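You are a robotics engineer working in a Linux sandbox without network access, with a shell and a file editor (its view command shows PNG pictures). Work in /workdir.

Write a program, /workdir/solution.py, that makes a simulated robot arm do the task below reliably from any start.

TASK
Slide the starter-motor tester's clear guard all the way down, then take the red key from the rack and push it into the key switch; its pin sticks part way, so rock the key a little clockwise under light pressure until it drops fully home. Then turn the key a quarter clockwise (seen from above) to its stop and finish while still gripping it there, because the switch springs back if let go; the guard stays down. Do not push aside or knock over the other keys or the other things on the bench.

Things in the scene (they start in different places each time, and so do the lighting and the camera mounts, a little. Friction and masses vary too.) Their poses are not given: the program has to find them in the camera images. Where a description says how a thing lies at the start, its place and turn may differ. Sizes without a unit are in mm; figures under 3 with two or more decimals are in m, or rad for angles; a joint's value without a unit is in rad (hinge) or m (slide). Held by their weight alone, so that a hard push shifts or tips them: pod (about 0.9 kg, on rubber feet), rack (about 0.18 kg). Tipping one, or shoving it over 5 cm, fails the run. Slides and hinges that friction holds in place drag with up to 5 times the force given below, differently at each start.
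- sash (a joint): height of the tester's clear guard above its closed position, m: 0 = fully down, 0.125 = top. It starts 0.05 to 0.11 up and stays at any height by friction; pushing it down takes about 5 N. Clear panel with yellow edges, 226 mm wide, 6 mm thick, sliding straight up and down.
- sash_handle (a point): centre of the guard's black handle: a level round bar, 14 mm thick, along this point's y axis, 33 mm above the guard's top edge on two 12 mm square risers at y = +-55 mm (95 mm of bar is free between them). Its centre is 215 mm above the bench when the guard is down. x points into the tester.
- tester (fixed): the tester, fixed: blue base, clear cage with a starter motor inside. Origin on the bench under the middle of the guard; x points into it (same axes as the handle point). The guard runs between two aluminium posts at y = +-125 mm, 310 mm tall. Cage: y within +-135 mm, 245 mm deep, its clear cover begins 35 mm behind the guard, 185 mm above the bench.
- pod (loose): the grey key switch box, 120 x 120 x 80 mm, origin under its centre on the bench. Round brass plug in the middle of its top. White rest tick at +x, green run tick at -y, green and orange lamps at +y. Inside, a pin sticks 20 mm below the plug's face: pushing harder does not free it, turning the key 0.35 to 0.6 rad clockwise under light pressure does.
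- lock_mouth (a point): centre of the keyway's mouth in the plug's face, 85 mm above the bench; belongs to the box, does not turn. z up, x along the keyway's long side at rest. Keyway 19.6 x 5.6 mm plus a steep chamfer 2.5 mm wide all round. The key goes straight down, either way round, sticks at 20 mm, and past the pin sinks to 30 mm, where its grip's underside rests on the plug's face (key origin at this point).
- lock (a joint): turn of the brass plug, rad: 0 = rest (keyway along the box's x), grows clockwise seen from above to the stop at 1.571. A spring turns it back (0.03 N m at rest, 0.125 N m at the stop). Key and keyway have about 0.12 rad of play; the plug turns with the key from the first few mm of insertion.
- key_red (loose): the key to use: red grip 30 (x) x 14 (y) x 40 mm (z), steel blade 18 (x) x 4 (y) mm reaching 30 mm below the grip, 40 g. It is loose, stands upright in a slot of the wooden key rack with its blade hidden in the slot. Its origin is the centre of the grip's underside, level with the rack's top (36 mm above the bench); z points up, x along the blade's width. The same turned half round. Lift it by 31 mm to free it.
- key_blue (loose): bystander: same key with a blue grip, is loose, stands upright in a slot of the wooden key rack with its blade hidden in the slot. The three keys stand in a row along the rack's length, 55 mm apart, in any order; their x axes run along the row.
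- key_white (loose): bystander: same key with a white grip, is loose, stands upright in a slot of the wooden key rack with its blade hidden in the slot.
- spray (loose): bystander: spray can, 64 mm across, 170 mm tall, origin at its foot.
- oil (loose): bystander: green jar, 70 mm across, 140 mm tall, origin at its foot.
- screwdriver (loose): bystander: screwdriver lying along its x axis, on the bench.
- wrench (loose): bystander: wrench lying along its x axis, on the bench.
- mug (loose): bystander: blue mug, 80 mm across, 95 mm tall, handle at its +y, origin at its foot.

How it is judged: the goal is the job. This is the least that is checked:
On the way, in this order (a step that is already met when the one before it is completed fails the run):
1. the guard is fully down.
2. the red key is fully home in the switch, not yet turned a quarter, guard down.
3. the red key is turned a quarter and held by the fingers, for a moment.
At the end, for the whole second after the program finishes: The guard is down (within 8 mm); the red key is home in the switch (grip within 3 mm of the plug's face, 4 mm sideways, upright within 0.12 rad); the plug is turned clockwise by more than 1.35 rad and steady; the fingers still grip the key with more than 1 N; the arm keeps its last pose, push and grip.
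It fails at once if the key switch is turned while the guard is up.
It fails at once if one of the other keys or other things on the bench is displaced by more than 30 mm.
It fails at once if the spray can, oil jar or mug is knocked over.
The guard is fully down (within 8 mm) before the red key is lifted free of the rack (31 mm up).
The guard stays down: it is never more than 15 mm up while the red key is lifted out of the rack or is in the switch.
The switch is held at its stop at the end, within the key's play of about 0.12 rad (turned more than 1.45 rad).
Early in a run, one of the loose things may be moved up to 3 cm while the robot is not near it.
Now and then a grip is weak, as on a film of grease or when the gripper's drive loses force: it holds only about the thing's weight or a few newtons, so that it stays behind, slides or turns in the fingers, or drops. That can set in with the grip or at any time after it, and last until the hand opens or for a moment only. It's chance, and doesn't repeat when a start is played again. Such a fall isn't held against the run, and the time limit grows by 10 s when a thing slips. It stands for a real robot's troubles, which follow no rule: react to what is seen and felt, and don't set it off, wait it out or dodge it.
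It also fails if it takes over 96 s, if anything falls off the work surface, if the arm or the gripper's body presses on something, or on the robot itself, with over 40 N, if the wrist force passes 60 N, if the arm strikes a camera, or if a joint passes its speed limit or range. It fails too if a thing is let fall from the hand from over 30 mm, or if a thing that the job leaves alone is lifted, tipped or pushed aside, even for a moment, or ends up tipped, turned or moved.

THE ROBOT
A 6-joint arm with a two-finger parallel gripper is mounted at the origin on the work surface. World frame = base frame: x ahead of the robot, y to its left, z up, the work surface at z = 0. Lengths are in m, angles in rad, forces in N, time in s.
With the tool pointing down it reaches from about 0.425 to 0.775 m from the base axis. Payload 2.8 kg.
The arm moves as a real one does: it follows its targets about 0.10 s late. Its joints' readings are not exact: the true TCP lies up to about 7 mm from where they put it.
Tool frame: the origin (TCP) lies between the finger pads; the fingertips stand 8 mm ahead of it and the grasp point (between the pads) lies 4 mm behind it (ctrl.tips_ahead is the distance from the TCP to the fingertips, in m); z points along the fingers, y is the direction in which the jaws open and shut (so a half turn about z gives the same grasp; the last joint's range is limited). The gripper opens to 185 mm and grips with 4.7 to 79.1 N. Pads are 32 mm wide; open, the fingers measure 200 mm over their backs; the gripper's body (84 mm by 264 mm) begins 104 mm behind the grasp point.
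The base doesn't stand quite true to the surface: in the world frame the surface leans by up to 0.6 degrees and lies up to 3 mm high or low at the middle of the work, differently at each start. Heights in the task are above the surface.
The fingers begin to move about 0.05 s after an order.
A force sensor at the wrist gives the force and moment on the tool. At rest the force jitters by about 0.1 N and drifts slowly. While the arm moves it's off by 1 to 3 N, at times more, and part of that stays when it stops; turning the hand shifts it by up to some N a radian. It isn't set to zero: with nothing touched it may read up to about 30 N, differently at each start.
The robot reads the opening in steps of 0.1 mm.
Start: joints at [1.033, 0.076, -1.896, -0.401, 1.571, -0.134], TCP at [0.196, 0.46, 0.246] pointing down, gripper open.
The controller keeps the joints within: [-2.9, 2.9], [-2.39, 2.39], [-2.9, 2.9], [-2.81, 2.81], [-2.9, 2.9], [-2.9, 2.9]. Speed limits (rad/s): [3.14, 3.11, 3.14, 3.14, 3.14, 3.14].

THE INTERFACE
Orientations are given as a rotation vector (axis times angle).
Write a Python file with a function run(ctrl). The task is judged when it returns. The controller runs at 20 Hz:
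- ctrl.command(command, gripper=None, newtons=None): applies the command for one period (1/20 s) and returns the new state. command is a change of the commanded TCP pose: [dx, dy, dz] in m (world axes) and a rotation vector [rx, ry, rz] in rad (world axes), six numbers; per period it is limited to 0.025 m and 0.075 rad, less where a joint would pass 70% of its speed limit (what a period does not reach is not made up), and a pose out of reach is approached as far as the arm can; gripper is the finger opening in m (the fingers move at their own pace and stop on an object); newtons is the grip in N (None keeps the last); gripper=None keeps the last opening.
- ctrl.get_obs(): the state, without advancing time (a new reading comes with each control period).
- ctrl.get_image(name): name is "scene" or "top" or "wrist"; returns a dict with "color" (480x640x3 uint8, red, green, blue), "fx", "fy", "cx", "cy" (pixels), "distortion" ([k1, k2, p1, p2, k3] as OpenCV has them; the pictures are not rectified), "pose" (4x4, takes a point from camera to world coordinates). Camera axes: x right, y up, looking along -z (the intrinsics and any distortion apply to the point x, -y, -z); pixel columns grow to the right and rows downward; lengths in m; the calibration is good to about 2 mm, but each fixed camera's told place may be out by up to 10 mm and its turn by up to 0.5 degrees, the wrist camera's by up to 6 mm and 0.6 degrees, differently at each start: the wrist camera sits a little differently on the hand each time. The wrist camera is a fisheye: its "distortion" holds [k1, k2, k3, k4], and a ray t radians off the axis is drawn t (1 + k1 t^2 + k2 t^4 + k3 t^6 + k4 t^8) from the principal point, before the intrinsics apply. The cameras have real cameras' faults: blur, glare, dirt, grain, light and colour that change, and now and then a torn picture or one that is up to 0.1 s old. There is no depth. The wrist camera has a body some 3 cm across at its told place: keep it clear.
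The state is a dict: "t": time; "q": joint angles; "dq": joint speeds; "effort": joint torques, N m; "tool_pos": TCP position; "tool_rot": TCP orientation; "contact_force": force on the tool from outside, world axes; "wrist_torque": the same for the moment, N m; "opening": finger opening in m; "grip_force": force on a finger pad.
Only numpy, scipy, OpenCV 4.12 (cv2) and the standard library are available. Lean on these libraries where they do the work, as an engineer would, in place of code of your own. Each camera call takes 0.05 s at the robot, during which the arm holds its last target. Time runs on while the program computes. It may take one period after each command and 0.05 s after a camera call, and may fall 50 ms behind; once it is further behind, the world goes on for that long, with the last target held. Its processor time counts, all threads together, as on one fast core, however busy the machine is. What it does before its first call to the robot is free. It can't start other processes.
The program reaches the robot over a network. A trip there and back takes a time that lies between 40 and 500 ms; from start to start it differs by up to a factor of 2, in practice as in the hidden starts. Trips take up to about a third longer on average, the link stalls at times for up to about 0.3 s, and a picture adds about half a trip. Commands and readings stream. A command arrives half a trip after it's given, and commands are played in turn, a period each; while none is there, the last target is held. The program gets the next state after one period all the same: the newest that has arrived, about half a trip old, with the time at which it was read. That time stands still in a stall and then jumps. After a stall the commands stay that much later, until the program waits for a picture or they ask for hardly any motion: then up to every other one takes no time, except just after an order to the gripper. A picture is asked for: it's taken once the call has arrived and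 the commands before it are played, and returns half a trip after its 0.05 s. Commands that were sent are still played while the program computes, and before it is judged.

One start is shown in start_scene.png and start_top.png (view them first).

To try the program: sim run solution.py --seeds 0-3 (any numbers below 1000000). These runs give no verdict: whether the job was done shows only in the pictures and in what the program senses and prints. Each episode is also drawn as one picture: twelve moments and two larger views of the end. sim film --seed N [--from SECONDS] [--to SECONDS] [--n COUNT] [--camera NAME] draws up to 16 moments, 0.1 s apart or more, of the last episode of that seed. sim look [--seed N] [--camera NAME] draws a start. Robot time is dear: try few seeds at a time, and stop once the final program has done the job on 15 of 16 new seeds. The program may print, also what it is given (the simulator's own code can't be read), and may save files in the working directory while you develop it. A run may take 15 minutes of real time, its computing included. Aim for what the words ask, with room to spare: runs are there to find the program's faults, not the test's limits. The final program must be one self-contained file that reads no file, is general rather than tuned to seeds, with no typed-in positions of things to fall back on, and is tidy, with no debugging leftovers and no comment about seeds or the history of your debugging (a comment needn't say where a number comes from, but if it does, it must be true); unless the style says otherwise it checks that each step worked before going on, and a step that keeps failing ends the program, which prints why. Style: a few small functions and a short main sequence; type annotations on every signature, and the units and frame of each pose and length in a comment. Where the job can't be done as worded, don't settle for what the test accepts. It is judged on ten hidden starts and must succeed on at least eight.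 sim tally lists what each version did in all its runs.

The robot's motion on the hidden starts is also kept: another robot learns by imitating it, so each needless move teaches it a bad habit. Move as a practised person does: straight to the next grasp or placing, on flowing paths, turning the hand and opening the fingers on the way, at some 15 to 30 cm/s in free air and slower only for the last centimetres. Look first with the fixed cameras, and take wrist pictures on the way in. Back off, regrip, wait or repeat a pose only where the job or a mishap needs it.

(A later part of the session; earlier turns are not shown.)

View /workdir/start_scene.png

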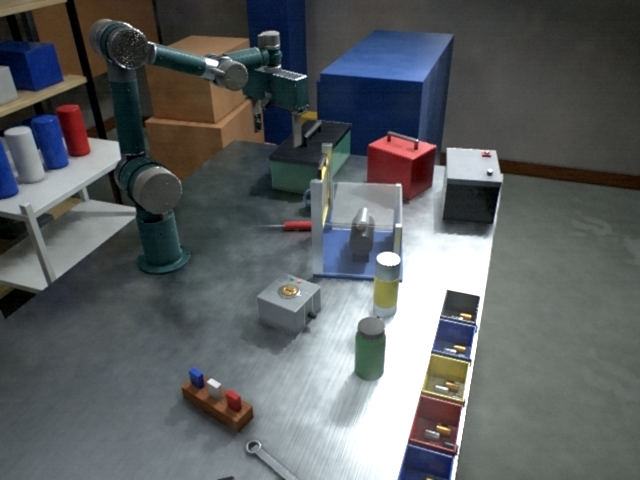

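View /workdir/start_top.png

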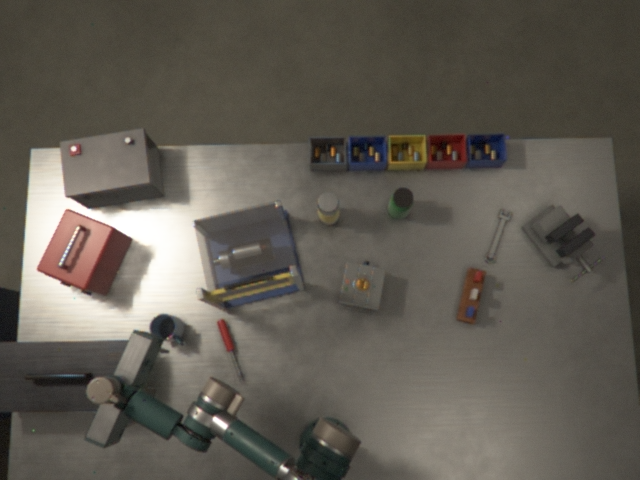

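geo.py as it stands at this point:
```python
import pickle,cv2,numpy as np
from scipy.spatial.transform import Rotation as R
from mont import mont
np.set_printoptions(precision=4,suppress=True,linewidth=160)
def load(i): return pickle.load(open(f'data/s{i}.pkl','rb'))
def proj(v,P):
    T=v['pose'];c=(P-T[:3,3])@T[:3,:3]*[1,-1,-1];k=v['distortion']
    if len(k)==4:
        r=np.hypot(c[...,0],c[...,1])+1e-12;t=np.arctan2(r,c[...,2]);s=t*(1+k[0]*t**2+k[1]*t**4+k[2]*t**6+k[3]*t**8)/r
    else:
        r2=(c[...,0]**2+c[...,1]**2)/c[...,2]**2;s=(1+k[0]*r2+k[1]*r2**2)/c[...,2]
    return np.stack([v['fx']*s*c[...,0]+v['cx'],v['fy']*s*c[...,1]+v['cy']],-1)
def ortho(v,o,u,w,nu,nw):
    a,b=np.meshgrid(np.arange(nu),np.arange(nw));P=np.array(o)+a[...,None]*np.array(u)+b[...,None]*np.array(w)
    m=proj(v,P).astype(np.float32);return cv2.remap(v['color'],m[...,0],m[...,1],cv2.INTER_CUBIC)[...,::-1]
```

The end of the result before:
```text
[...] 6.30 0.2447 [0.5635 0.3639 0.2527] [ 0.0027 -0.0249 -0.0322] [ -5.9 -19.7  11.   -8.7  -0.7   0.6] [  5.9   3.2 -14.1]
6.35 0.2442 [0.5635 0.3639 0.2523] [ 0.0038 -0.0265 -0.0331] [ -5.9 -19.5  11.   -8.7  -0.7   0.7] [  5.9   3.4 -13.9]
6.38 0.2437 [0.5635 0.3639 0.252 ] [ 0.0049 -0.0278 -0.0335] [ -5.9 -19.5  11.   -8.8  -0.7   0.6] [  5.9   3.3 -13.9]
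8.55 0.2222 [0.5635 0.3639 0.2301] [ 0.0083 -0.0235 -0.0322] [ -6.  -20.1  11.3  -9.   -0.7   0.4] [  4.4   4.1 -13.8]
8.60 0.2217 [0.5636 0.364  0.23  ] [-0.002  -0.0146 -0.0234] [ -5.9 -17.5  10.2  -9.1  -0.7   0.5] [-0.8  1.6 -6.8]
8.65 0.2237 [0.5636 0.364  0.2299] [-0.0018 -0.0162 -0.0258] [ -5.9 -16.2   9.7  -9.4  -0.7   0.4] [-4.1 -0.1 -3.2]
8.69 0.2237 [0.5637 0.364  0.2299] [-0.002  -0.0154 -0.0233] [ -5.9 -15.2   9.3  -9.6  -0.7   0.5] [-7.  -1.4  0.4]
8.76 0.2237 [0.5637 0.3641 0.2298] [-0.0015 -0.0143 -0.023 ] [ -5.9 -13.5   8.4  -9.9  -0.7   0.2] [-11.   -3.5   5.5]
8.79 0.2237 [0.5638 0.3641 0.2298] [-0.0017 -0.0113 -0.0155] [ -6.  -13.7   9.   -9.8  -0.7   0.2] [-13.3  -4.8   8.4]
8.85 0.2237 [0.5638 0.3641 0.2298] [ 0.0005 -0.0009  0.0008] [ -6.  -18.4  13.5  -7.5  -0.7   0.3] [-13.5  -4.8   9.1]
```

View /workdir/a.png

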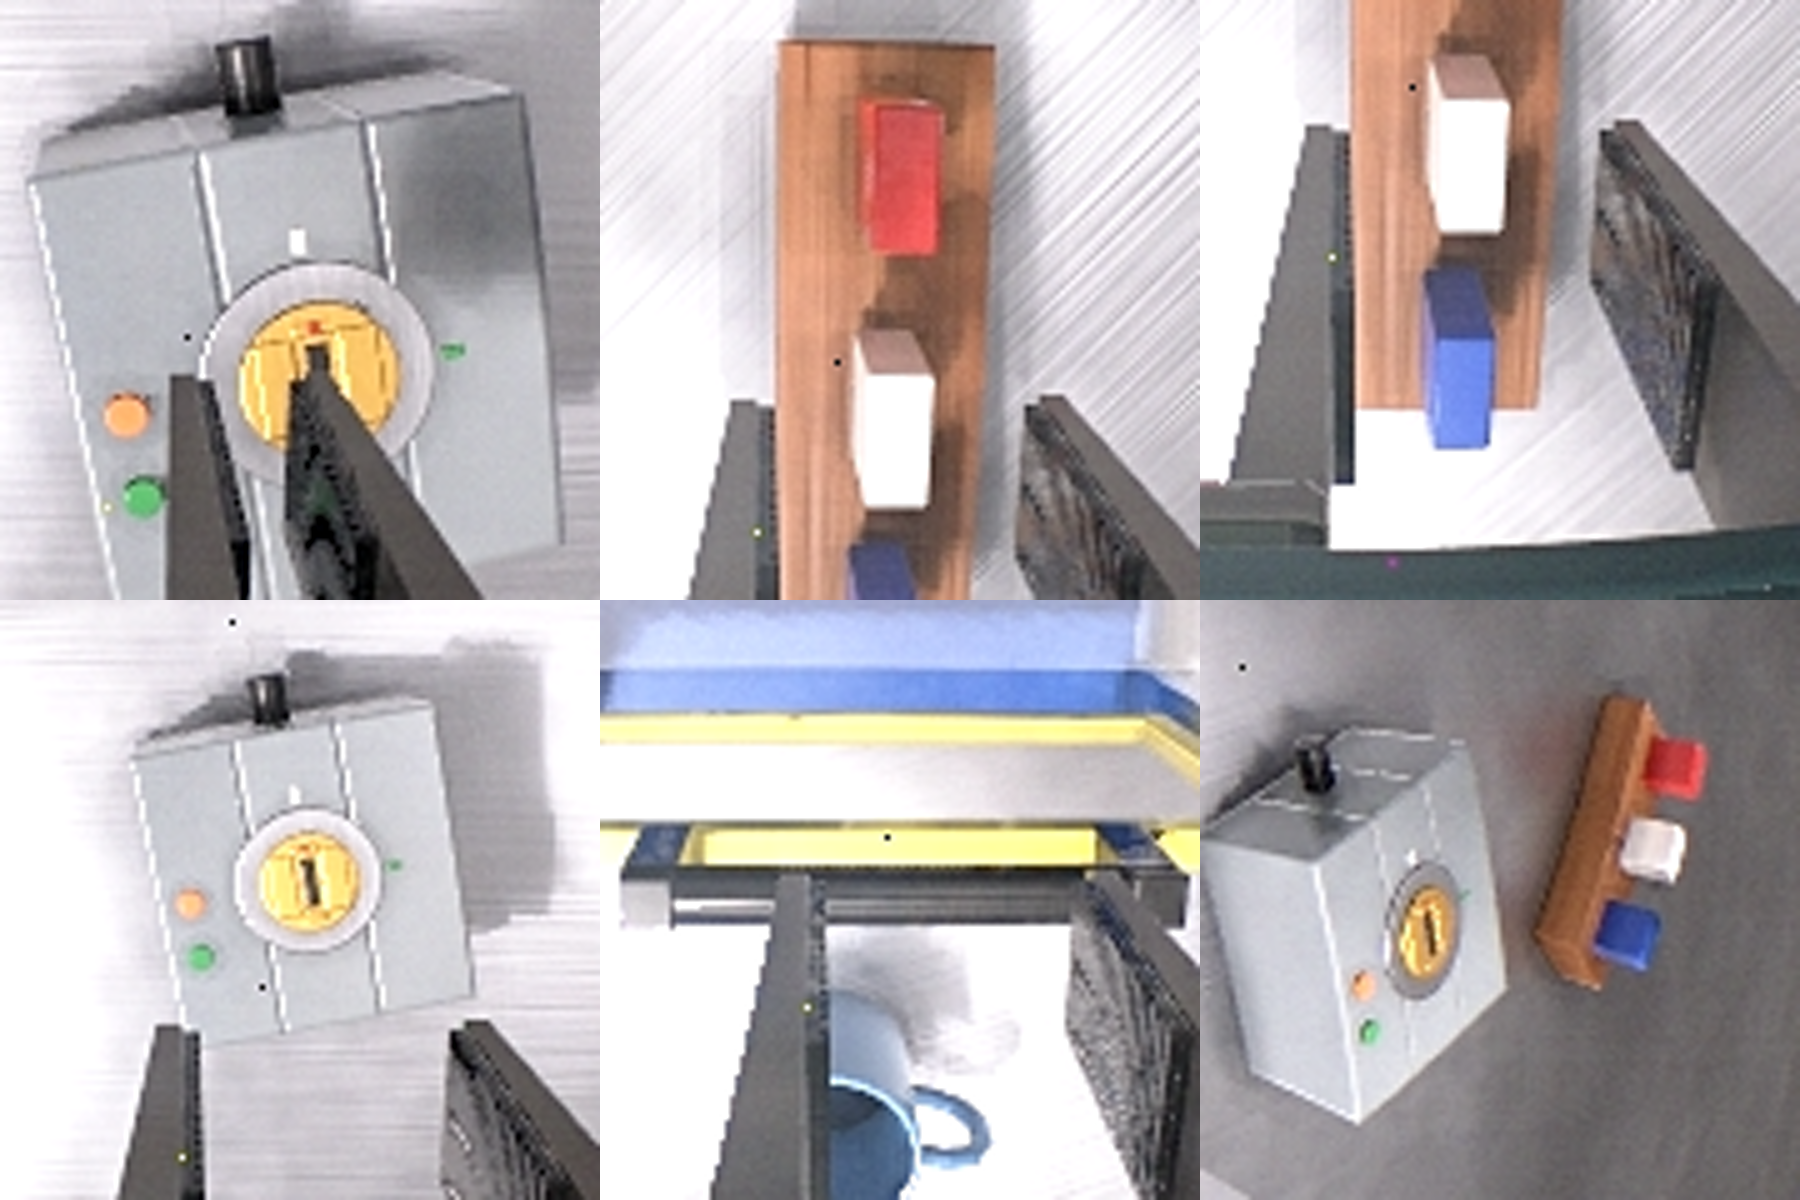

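```bash
cd /workdir; cat > v8.py <<'E'
from geo import *
log,pics=pickle.load(open('data/e0.pkl','rb'))
def grid(im,o,step,res):
    im=im.copy()
    for k in range(-200,201,10):
        a=int(o[0]+k/res);b=int(o[1]+k/res)
        if 0<=a<im.shape[1]: im[::4,a]=(255,0,255) if k%50==0 else (255,255,0)
        if 0<=b<im.shape[0]: im[b,::4]=(255,0,255) if k%50==0 else (255,255,0)
    return im
def top(v,c,yaw,res=.3):
    ex=np.array([np.cos(yaw),np.sin(yaw),0]);ey=np.array([-ex[1],ex[0],0]);r=res/1000
    return grid(ortho(v,np.array(c)+300*r*(ex+ey),-ey*r,-ex*r,600,600),(300,300),10,res)
ims=[top(pics[7][1],[.462,-.036,.08],.17),top(pics[4][1],[.464,-.034,.08],.17),top(pics[6][1],[.417,-.333,.036],-.785)]
def fing(v,o,side,face):
    T=np.eye(4);T[:3,:3]=R.from_rotvec(o['tool_rot']).as_matrix();T[:3,3]=o['tool_pos'];v=dict(v,pose=np.linalg.inv(T)@v['pose']);h=o['opening']/2*side
    if face==0: return grid(ortho(v,[.016,h+.03,.02],[0,-.0002,0],[0,0,-.0002],300,600),(150,100),10,.2)
    return grid(ortho(v,[.03,h,.02],[-.0002,0,0],[0,0,-.0002],300,600),(150,100),10,.2)
for i in (0,5):
    ims+=[np.hstack([fing(*pics[i][1:],s,0) for s in (1,-1)])]
ims+=[np.hstack([fing(*pics[0][1:],s,1) for s in (1,-1)])]
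cv2.imwrite('a.png',mont(ims,3))
E
python3 v8.py
```

View /workdir/a.png

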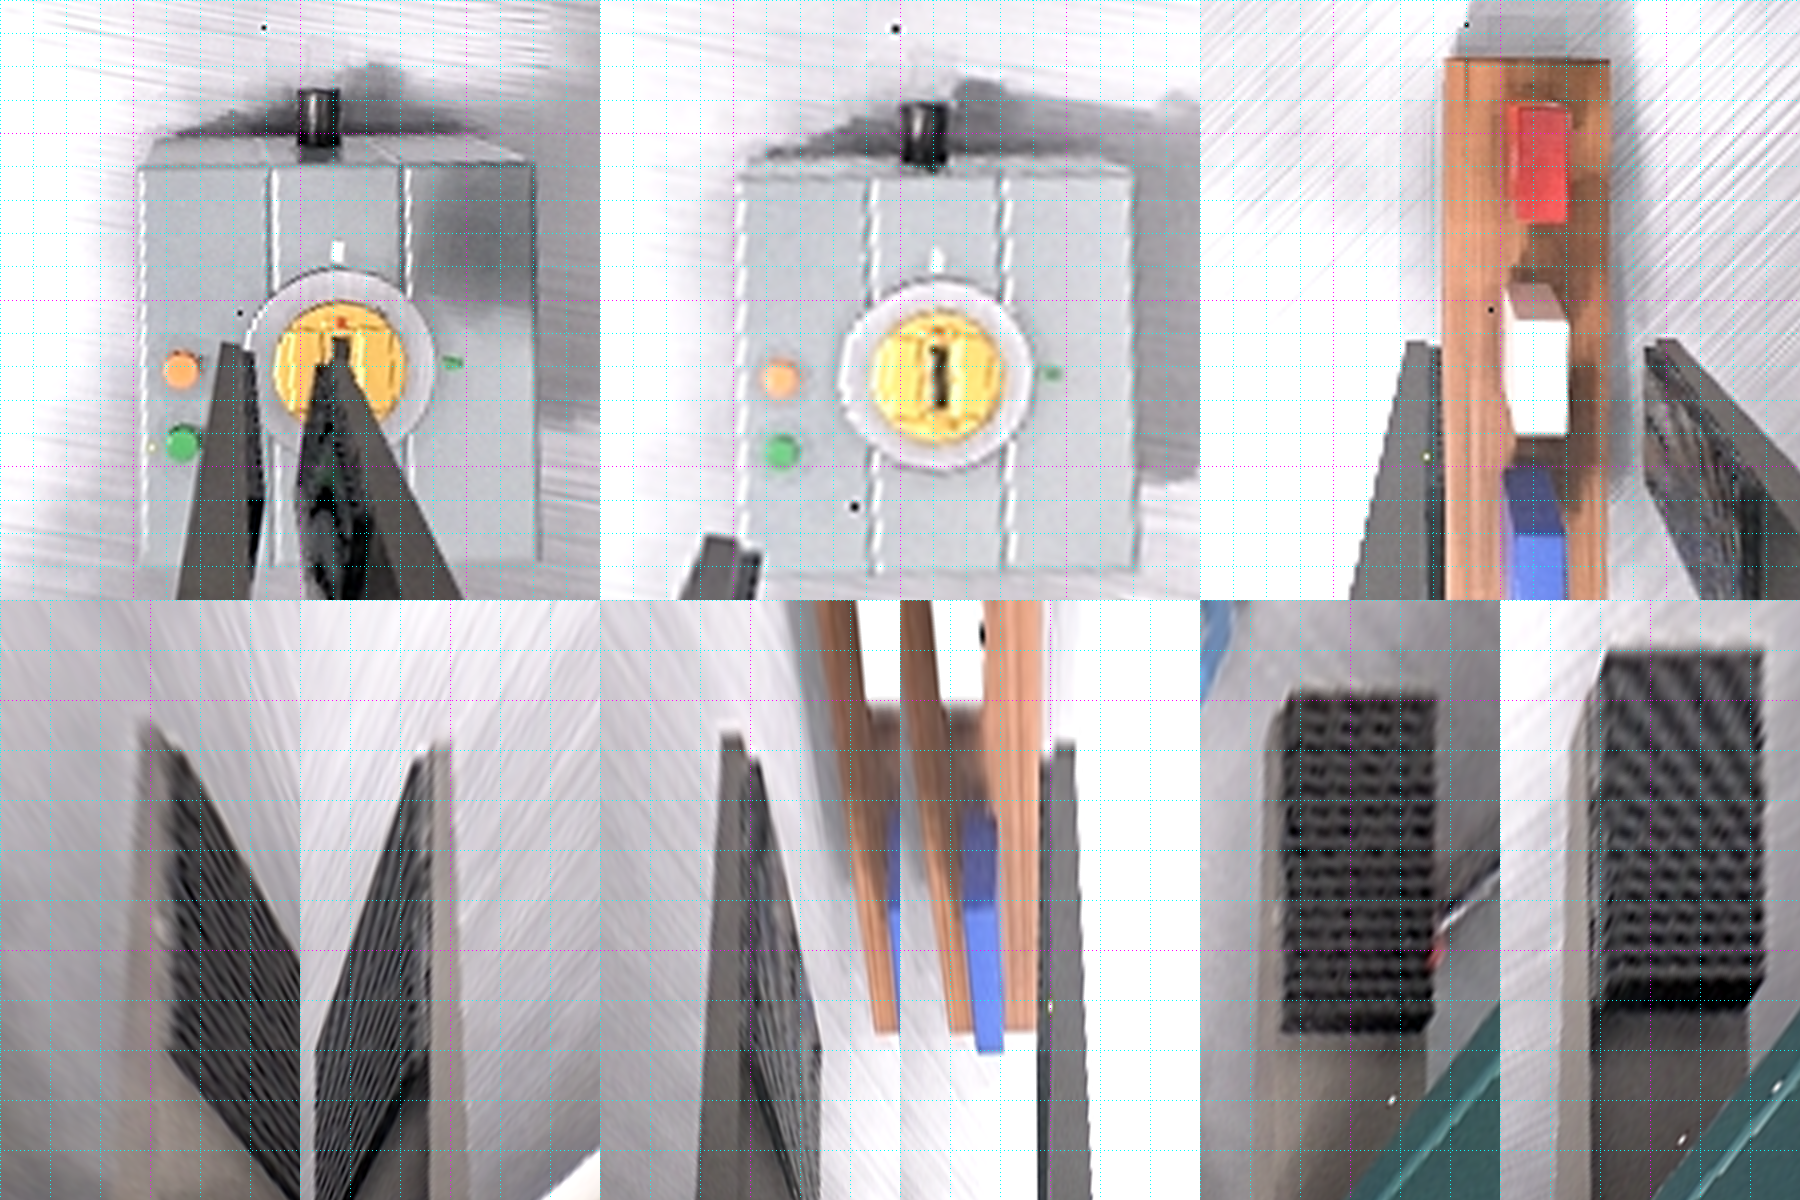

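```bash
cd /workdir; cat > v9.py <<'E'
from geo import *
log,pics=pickle.load(open('data/e0.pkl','rb'))
n,v,o=pics[0]
T=np.eye(4);T[:3,:3]=R.from_rotvec(o['tool_rot']).as_matrix();T[:3,3]=o['tool_pos'];C=np.linalg.inv(T)@v['pose']
K=np.array([[v['fx'],0,v['cx']],[0,v['fy'],v['cy']],[0,0,1]])
for px,y in (((107,316),-.132),((570,300),.132)):
    u=cv2.fisheye.undistortPoints(np.array([[px]],float),K,v['distortion'])[0,0];d=C[:3,:3]@[u[0],-u[1],-1]
    print(C[:3,3]+d*(y-C[1,3])/d[1])
d=load(2)
cv2.imwrite('a.png',np.hstack([cv2.resize(d['scene']['color'][0:160,180:340,::-1],None,fx=5,fy=5,interpolation=cv2.INTER_CUBIC),cv2.resize(load(1)['top']['color'][320:480,50:210,::-1],None,fx=5,fy=5,interpolation=cv2.INTER_CUBIC)]))
E
python3 v9.py
```

View /workdir/a.png

```text
[ 0.0181 -0.132  -0.1264]
[ 0.0215  0.132  -0.1283]
```

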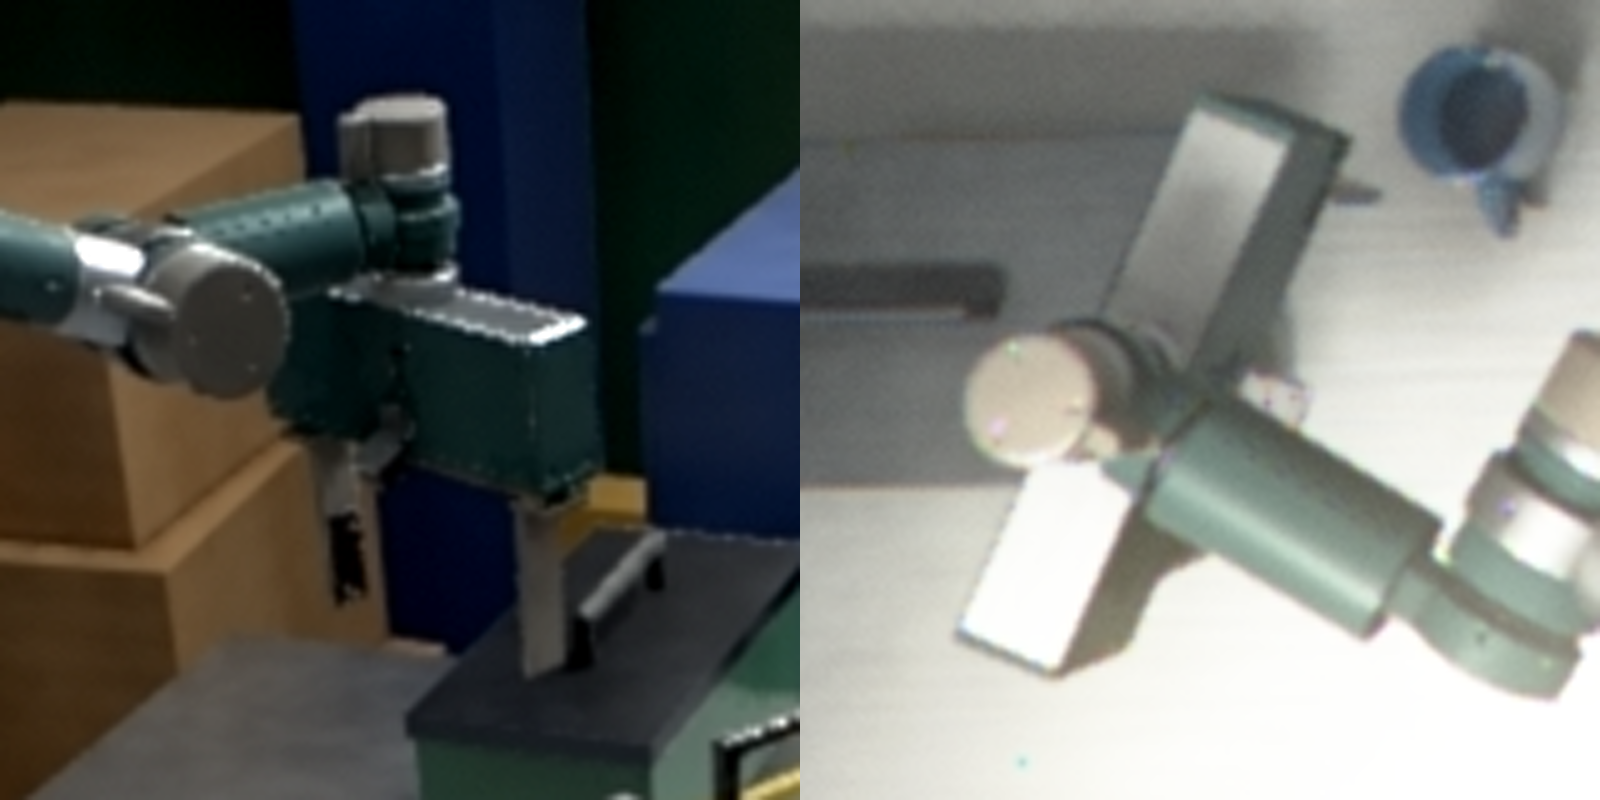

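```bash
cd /workdir; cat > vis.py <<'E'
from __future__ import annotations

from itertools import product
from typing import Any, Callable, NamedTuple

import cv2
import numpy as np
from scipy.optimize import least_squares
from scipy.spatial.transform import Rotation

Array = np.ndarray


def pose(xyz: Any = (0, 0, 0), yaw: float = 0.0, pitch: float = 0.0) -> Array:
    """4x4 pose at xyz (m), turned by yaw about z and then by pitch about its own y (rad)."""
    out = np.eye(4)
    out[:3, :3], out[:3, 3] = Rotation.from_euler("ZY", [yaw, pitch]).as_matrix(), xyz
    return out


def apply(frame: Array, points: Array) -> Array:
    return points @ frame[:3, :3].T + frame[:3, 3]


def yaw_of(frame: Array) -> float:
    return float(np.arctan2(frame[1, 0], frame[0, 0]))


def box(x: tuple[float, float], y: tuple[float, float], z: tuple[float, float]) -> Array:
    """Corners (m) of the box with these ranges (mm)."""
    return np.array(list(product(x, y, z))) / 1000


def disc(x: float, y: float, z: float, radius: float) -> Array:
    """Rim (m) of the level disc with this centre and radius (mm)."""
    a = np.linspace(0, 2 * np.pi, 20, endpoint=False)
    return np.c_[x + radius * np.cos(a), y + radius * np.sin(a), z + 0 * a] / 1000


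class Part(NamedTuple):
    corners: Array
    shade: str


GUARD = [Part(box((-5, 5), (-113, 113), z), "yellow") for z in ((14, 26), (170, 182))] \
    + [Part(box((-5, 5), y, (14, 182)), "yellow") for y in ((-113, -103), (103, 113))]
RACK = [Part(box((-85, 85), (-25, 25), (-36, 0)), "orange")]
GRIP = box((-15, 15), (-7, 7), (0, 40))
PLUG = [Part(disc(0, 0, 0, 20), "warm")]
POD = PLUG + [Part(disc(0, 47, -2, 5.5), "warm"), Part(disc(-22, 47, -2, 5.5), "green"),
              Part(box((-1.5, 1.5), (-37, -31), (-5, -4)), "green")]
POD_TOP = [Part(box((-60, 60), (-60, 60), (-5, -5)), "edge")]
SLOTS = (-0.055, 0.0, 0.055)


def fingers(opening: float) -> list[Part]:
    h = opening * 500
    one = np.vstack([box((-16, 16), (h, h + 7.5), (8, 8)), box((-16, 16), (h, h + 10.5), (-58, -58))])
    return [Part(one * [1, side, 1], "dark") for side in (1, -1)]


def outline(corners: Array, eye: Array, spacing: float = 0.004) -> tuple[Array, Array]:
    """Points on a convex body's silhouette as seen from eye, and the outward normals there."""
    rays = corners - eye
    axis = rays.mean(0)
    flat = (rays / (rays @ axis)[:, None]) @ np.linalg.svd(axis[None])[2][1:].T
    a = corners[cv2.convexHull((flat * 1000).astype(np.float32), returnPoints=False)[:, 0]]
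    along = np.roll(a, -1, 0) - a
    normals = np.cross(along, a - eye)
    normals *= np.sign(np.sum(normals * (a - corners.mean(0)), 1, keepdims=True)) / np.linalg.norm(normals, axis=1, keepdims=True)
    ends = np.r_[0, np.cumsum(np.linalg.norm(np.cross(along, axis), axis=1)) / np.linalg.norm(axis)]
    count = max(12, int(ends[-1] / spacing))
    edge, share = np.divmod(np.interp((np.arange(count) + 0.5) / count * ends[-1], ends, np.arange(len(ends))), 1)
    edge = edge.astype(int)
    return a[edge] + share[:, None] * along[edge], normals[edge]


class View:
    def __init__(self, image: dict[str, Any]) -> None:
        self.image, self.pose = image, image["pose"]
        rgb = cv2.GaussianBlur(image["color"].astype(np.float32), (0, 0), 0.6)
        some = rgb[::8, ::8].reshape(-1, 3) + 1
        some = some[(some.max(1) < 245) & (some.mean(1) > np.percentile(some.mean(1), 35))]
        tint = np.median(some / some.mean(1, keepdims=True), 0)
        r, g, b = (c / k for c, k in zip(cv2.split(rgb), tint))
        level = np.maximum(np.maximum(r, g), b) + 25
        dark = -np.log(level) / 3
        self.shades = {"yellow": (np.minimum(r, g) - b - np.maximum(r - g, 0) / 2) / level, "warm": (r - b) / level,
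                       "orange": (r - g) / level, "red": (r - g - abs(g - b)) / level, "green": (g - np.maximum(r, b)) / level,
                       "blue": (b - np.maximum(r, g)) / level, "dark": dark, "edge": dark}
        self.hidden = np.zeros(level.shape, np.float32)

    def project(self, points: Array) -> Array:
        turn = (self.pose[:3, :3] * [1, -1, -1]).astype(np.float32)
        x, y, z = turn.T @ (points.reshape(-1, 3) - self.pose[:3, 3]).astype(np.float32).T
        k = self.image["distortion"].astype(np.float32)
        if len(k) == 4:
            r = np.sqrt(x * x + y * y) + 1e-9
            t = np.arctan2(r, z)
            gain = t * np.polyval([*k[::-1], np.float32(1)], t * t) / r
            u, v = gain * x, gain * y
        else:
            x, y = x / z, y / z
            rr = x * x + y * y
            gain = 1 + rr * (k[0] + rr * (k[1] + rr * k[4]))
            u = gain * x + 2 * k[2] * x * y + k[3] * (rr + 2 * x * x)
            v = gain * y + 2 * k[3] * x * y + k[2] * (rr + 2 * y * y)
        pixels = np.stack([self.image["fx"] * u + self.image["cx"], self.image["fy"] * v + self.image["cy"]], -1)
        return pixels.reshape(*points.shape[:-1], 2).astype(np.float32)

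    def sample(self, shade: str, points: Array) -> Array:
        pixels = self.project(points)
        return cv2.remap(self.shades[shade], pixels, None, cv2.INTER_LINEAR, borderValue=np.nan) \
            + cv2.remap(self.hidden, pixels, None, cv2.INTER_NEAREST)

    def hide(self, corners: Array) -> None:
        rim, normals = outline(corners, self.pose[:3, 3])
        cv2.fillPoly(self.hidden, [np.round(self.project(rim + 0.001 * normals)).astype(np.int32)], np.nan)

    def eye(self, frame: Array) -> Array:
        return apply(np.linalg.inv(frame), self.pose[:3, 3])


def search(view: View, parts: list[Part], guess: Array, shift: float, turns: Any = (0,), lifts: Any = (0,), step: float = 0.006) -> tuple[float, Array]:
    steps = np.arange(-round(shift / step), round(shift / step) + 1) * step
    shifts = np.array(list(product(steps, steps, lifts)), np.float32)
    best = (-np.inf, guess)
    for turn in turns:
        frame, score = guess @ pose(yaw=turn), 0
        for corners, shade in parts:
            rim, normals = outline(corners, view.eye(frame), 0.025)
            inner, outer = (view.sample(shade, apply(frame, rim + d * normals).astype(np.float32) + shifts[:, None]) for d in (-min(step, 0.005), 1.3 * step))
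            score = score + np.nan_to_num(np.clip(inner - outer, -0.2, 0.2)).sum(1) / len(rim) / len(parts)
        if score.max() > best[0]:
            best = (float(score.max()), pose(shifts[score.argmax()]) @ frame)
    return best


def edges(view: View, parts: list[Part], frame: Array, reach: float) -> Array:
    rows = []
    offsets = np.linspace(-reach - 0.002, reach + 0.002, int(reach / 0.00025) * 2 + 17)
    for corners, shade in parts:
        rim, normals = outline(corners, view.eye(frame), 0.002 if np.ptp(corners, axis=0).max() < 0.1 else 0.005)
        profile = view.sample(shade, apply(frame, rim[:, None] + offsets[:, None] * normals[:, None]))
        drop = profile[:, :-8] - profile[:, 8:]
        drop = abs(drop) if shade == "edge" else drop
        seen = np.isfinite(drop[:, len(offsets) // 2 - 8:len(offsets) // 2 + 1]).all(1)
        drop = np.nan_to_num(drop) * np.exp(-0.5 * (offsets[4:-4] / reach) ** 2)
        peak = drop.max(1)
        near = np.maximum(drop - 0.6 * peak[:, None], 0) * (abs(offsets[4:-4] - offsets[4:-4][drop.argmax(1), None]) < 0.002)
        found = near @ offsets[4:-4] / (near.sum(1) + 1e-9)
        rows.append(np.c_[normals, np.cross(rim, normals), found, np.clip(peak / 0.08, 0, 1) * seen])
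    return np.vstack(rows)


def fit(view: View, parts: list[Part], guess: Array, slack: Any, reaches: Any = (0.007, 0.004, 0.002, 0.002)) -> tuple[float, Array]:
    slack = np.array(slack, float)
    frame, total = guess, np.zeros(6)
    for reach in reaches:
        rows = edges(view, parts, frame, reach)
        jac, found, weight = rows[:, :6] * slack, rows[:, 6], rows[:, 7]
        step = np.zeros(6)
        for _ in range(6):
            w = weight / (1 + ((jac @ step - found) / (reach / 3)) ** 2) / 0.0015
            step = np.linalg.lstsq(np.vstack([jac * w[:, None], np.eye(6)]), np.r_[found * w, -total], rcond=None)[0]
        total += step
        change = pose(step[:3] * slack[:3])
        change[:3, :3] = Rotation.from_rotvec(step[3:] * slack[3:]).as_matrix()
        frame = frame @ change
    return float(np.mean(weight * (abs(jac @ step - found) < 0.001))), frame


CELL = 0.008
GRID = np.stack(np.meshgrid(np.arange(0.1, 0.95, CELL), np.arange(-0.85, 0.85, CELL), indexing="ij"), -1)
RADIUS = np.linalg.norm(GRID, axis=-1)


def candidates(view: View, shade: str, height: float, size: tuple[float, float], count: int = 5) -> list[Array]:
    plan = np.nan_to_num(np.clip(view.sample(shade, np.dstack([GRID, 0 * RADIUS + height])), 0, 0.2))
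    u, v = np.mgrid[-18:19, -18:19] * CELL
    yaws, scores = np.arange(-8, 8) * np.pi / 16, []
    for yaw in yaws:
        gap = np.maximum(abs(u * np.cos(yaw) + v * np.sin(yaw)) - size[0] / 2, abs(v * np.cos(yaw) - u * np.sin(yaw)) - size[1] / 2)
        inner = np.clip(0.5 - gap / CELL, 0, 1)
        outer = np.clip(3.5 - gap / CELL, 0, 1) - inner
        scores.append(cv2.filter2D(plan, -1, inner / inner.sum() - outer / outer.sum()))
    best, out = np.max(scores, 0) * (abs(RADIUS - 0.6) < 0.21), []
    for _ in range(count):
        cell = np.unravel_index(best.argmax(), best.shape)
        out.append(pose([*GRID[cell], height], yaws[np.argmax([s[cell] for s in scores])]))
        best[np.linalg.norm(GRID - GRID[cell], axis=-1) < 0.07] = 0
    return out
E
cat > t1.py <<'E'
from vis import *
from geo import load,mont,pickle
import time
np.set_printoptions(precision=1,suppress=True,linewidth=160)
cv2.setNumThreads(1)
def draw(v,parts,frame,im=None,S=5,half=60,c=None):
    if c is None:c=v.project(np.mean([apply(frame,p.corners).mean(0) for p in parts],0))
    M=np.array([[S,0,half*S-S*c[0]],[0,S,half*S-S*c[1]]],float)
    if im is None:
        im=cv2.warpAffine(v.image['color'][...,::-1].copy(),M,(int(2*half*S),)*2,flags=cv2.INTER_CUBIC)
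        im=np.clip(im*min(4,230/max(np.percentile(im,95),1)),0,255).astype(np.uint8)
    for p in parts:
        for q in v.project(apply(frame,outline(p.corners,v.eye(frame))[0]))@M[:,:2].T+M[:,2]: cv2.circle(im,(int(round(q[0])),int(round(q[1]))),1,(255,0,255),-1)
    return im
def tool(o):
    T=pose(o['tool_pos']);T[:3,:3]=Rotation.from_rotvec(o['tool_rot']).as_matrix();return T
if __name__=='__main__':
  ims=[];E=[]
  for i in range(24):
    d=load(i);t=time.process_time();v=View(d['wrist']);t1=time.process_time();T=tool(d['obs']);P=fingers(d['obs']['opening'])
    s,f=fit(v,P,T,[.004,.004,.004,0,0,.006])
    e=np.linalg.inv(T)@f;print(i,'%.2f'%s,e[:3,3]*1000,'%.4f %.3f %.3f'%(yaw_of(e),t1-t,time.process_time()-t1));E.append(e[:3,3]*1000)
    if i<12: ims+=[draw(v,[p],f,S=4,half=40) for p in P]
  print(np.mean(E,0),np.std(E,0))
  cv2.imwrite('a.png',mont(ims,6))
E
python3 t1.py
```

View /workdir/a.png

```text
0 0.40 [-4.7  0.5  4. ] -0.0035 0.037 0.030
1 0.67 [-3.1 -3.4 -3.2] 0.0001 0.032 0.022
2 0.47 [-3.6  2.  -1.8] 0.0053 0.015 0.023
3 0.47 [ 0.7  0.6 -4.4] -0.0004 0.014 0.022
4 0.48 [0.8 0.5 2. ] -0.0003 0.013 0.025
5 0.47 [-2.3  2.3 -0.5] -0.0010 0.012 0.023
6 0.62 [-1.5  0.3 -0.5] -0.0084 0.012 0.023
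7 0.64 [-0.9 -0.4 -4.1] -0.0010 0.012 0.021
8 0.58 [-2.  -0.8 -3.5] 0.0018 0.012 0.024
9 0.58 [-3.   0.9  2.8] 0.0051 0.016 0.025
10 0.62 [-4.  -3.4  0.2] -0.0017 0.012 0.023
11 0.68 [-5.3  3.3 -1.5] 0.0032 0.012 0.023
12 0.65 [ 0.8 -0.2 -6.1] 0.0029 0.012 0.023
13 0.55 [-1.5  1.9  2.5] -0.0046 0.012 0.024
14 0.64 [-3.3  1.8 -3.5] 0.0030 0.012 0.023
15 0.33 [-0.8 -4.3  6.2] 0.0042 0.013 0.023
16 0.64 [-3.5  0.2 -5.6] -0.0001 0.013 0.022
17 0.46 [-2.3 -2.1  0.4] -0.0013 0.013 0.025
18 0.57 [-4.9 -0.6 -0.1] -0.0052 0.021 0.021
19 0.65 [-1.6 -2.5 -1.9] 0.0017 0.013 0.022
20 0.61 [-1.2  0.7 -4.7] 0.0007 0.013 0.025
21 0.65 [ 2.   1.7 -4.2] -0.0008 0.021 0.021
22 0.63 [-1.2  1.9 -0.6] -0.0027 0.013 0.023
23 0.56 [-3.3 -0.6 -0.5] -0.0037 0.021 0.021
[-2.1  0.  -1.2] [1.9 1.9 3.1]
```

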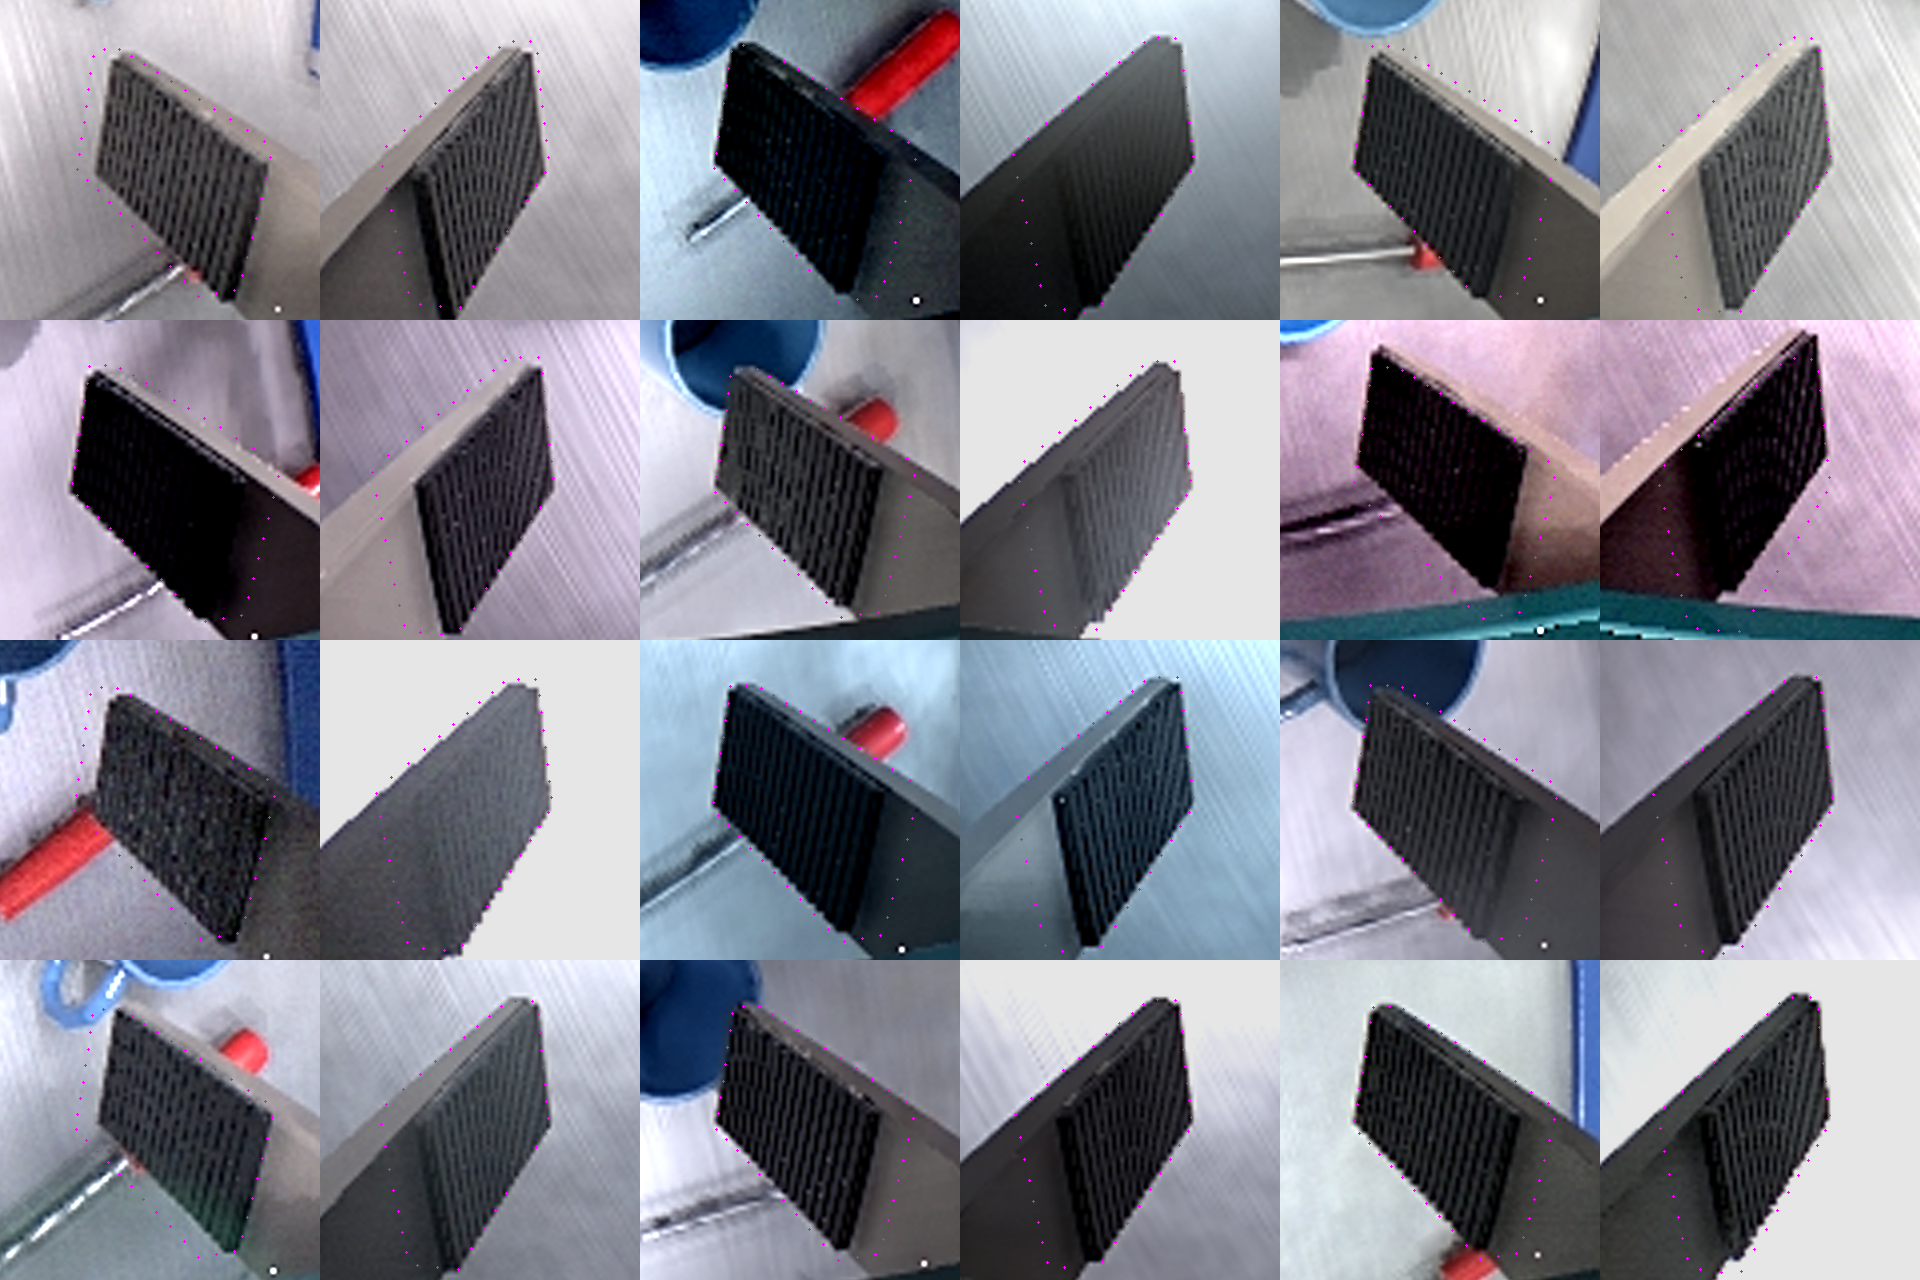

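```bash
cd /workdir; python3 - <<'E'
s=open('vis.py').read()
s=s.replace("dark = -np.log(level) / 3","dark = -level / cv2.blur(level, (31, 31)) / 3")
s=s.replace("""    shade: str

""","""    shade: str
    clear: Callable[[Array], Array] | None = None

""",1)
s=s.replace("for corners, shade in parts:\n            rim","for corners, shade, _ in parts:\n            rim")
s=s.replace("for corners, shade in parts:\n        rim","for corners, shade, clear in parts:\n        rim")
s=s.replace("""        profile = view""","""        if clear:
            rim, normals = rim[clear(rim)], normals[clear(rim)]
        profile = view""")
s+='''

def pads(opening: float) -> list[Part]:
    return [Part(box((-16, 16), (y, y), (-58, 8)), "dark", lambda p: (p[:, 0] < 0.013) & (p[:, 2] > -0.05))
            for y in (opening * 500, -opening * 500)]
'''
open('vis.py','w').write(s)
E
sed -i "s/P=fingers(/P=pads(/; s/s,f=fit(v,P,T,/s,f=fit(v,P,search(v,P,T,.008,lifts=np.arange(-4,5)*.002,step=.002)[1],/" t1.py; python3 t1.py
```

View /workdir/a.png

```text
0 0.99 [-2.6  2.  -3.9] -0.0036 0.029 0.020
1 1.00 [-1.8 -3.3 -3.1] -0.0019 0.022 0.017
2 1.00 [-3.8  1.9 -1.8] 0.0042 0.011 0.018
3 1.00 [ 0.5  0.5 -4.4] -0.0009 0.010 0.018
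4 0.96 [1.9 0.6 2.3] -0.0028 0.010 0.018
5 1.00 [ 4.8  2.2 -0.1] 0.0032 0.008 0.018
6 0.98 [ 0.4  2.3 -6.8] -0.0016 0.009 0.018
7 1.00 [ 0.3 -0.4 -3.9] -0.0017 0.010 0.018
8 0.99 [-1.4 -1.  -3.4] 0.0047 0.009 0.023
9 1.00 [ 1.   3.5 -3.9] 0.0011 0.009 0.018
10 1.00 [-2.6 -3.3  0.5] -0.0024 0.010 0.017
11 1.00 [-3.9  3.1 -1.3] 0.0038 0.011 0.017
12 1.00 [ 2.4 -0.2 -6. ] 0.0006 0.010 0.018
13 1.00 [ 0.4  4.2 -4.9] 0.0031 0.017 0.018
14 1.00 [-1.8  1.9 -3.4] 0.0001 0.010 0.017
15 0.64 [ 1.4 -4.7 -6.9] 0.0001 0.016 0.019
16 1.00 [-2.8  0.  -5.6] 0.0029 0.010 0.018
17 1.00 [ 3.9  0.1 -6.6] 0.0049 0.016 0.019
18 0.88 [-3.   1.4 -6.3] 0.0026 0.010 0.018
19 1.00 [-1.1 -2.6 -2. ] 0.0044 0.017 0.017
20 0.97 [ 0.3  0.9 -4.8] -0.0002 0.010 0.018
21 1.00 [ 2.7  1.6 -4.1] 0.0020 0.016 0.018
22 1.00 [-1.1  1.9 -0.3] -0.0014 0.010 0.018
23 0.98 [-1.   1.7 -7.8] 0.0039 0.017 0.017
[-0.3  0.6 -3.7] [2.3 2.2 2.5]
```

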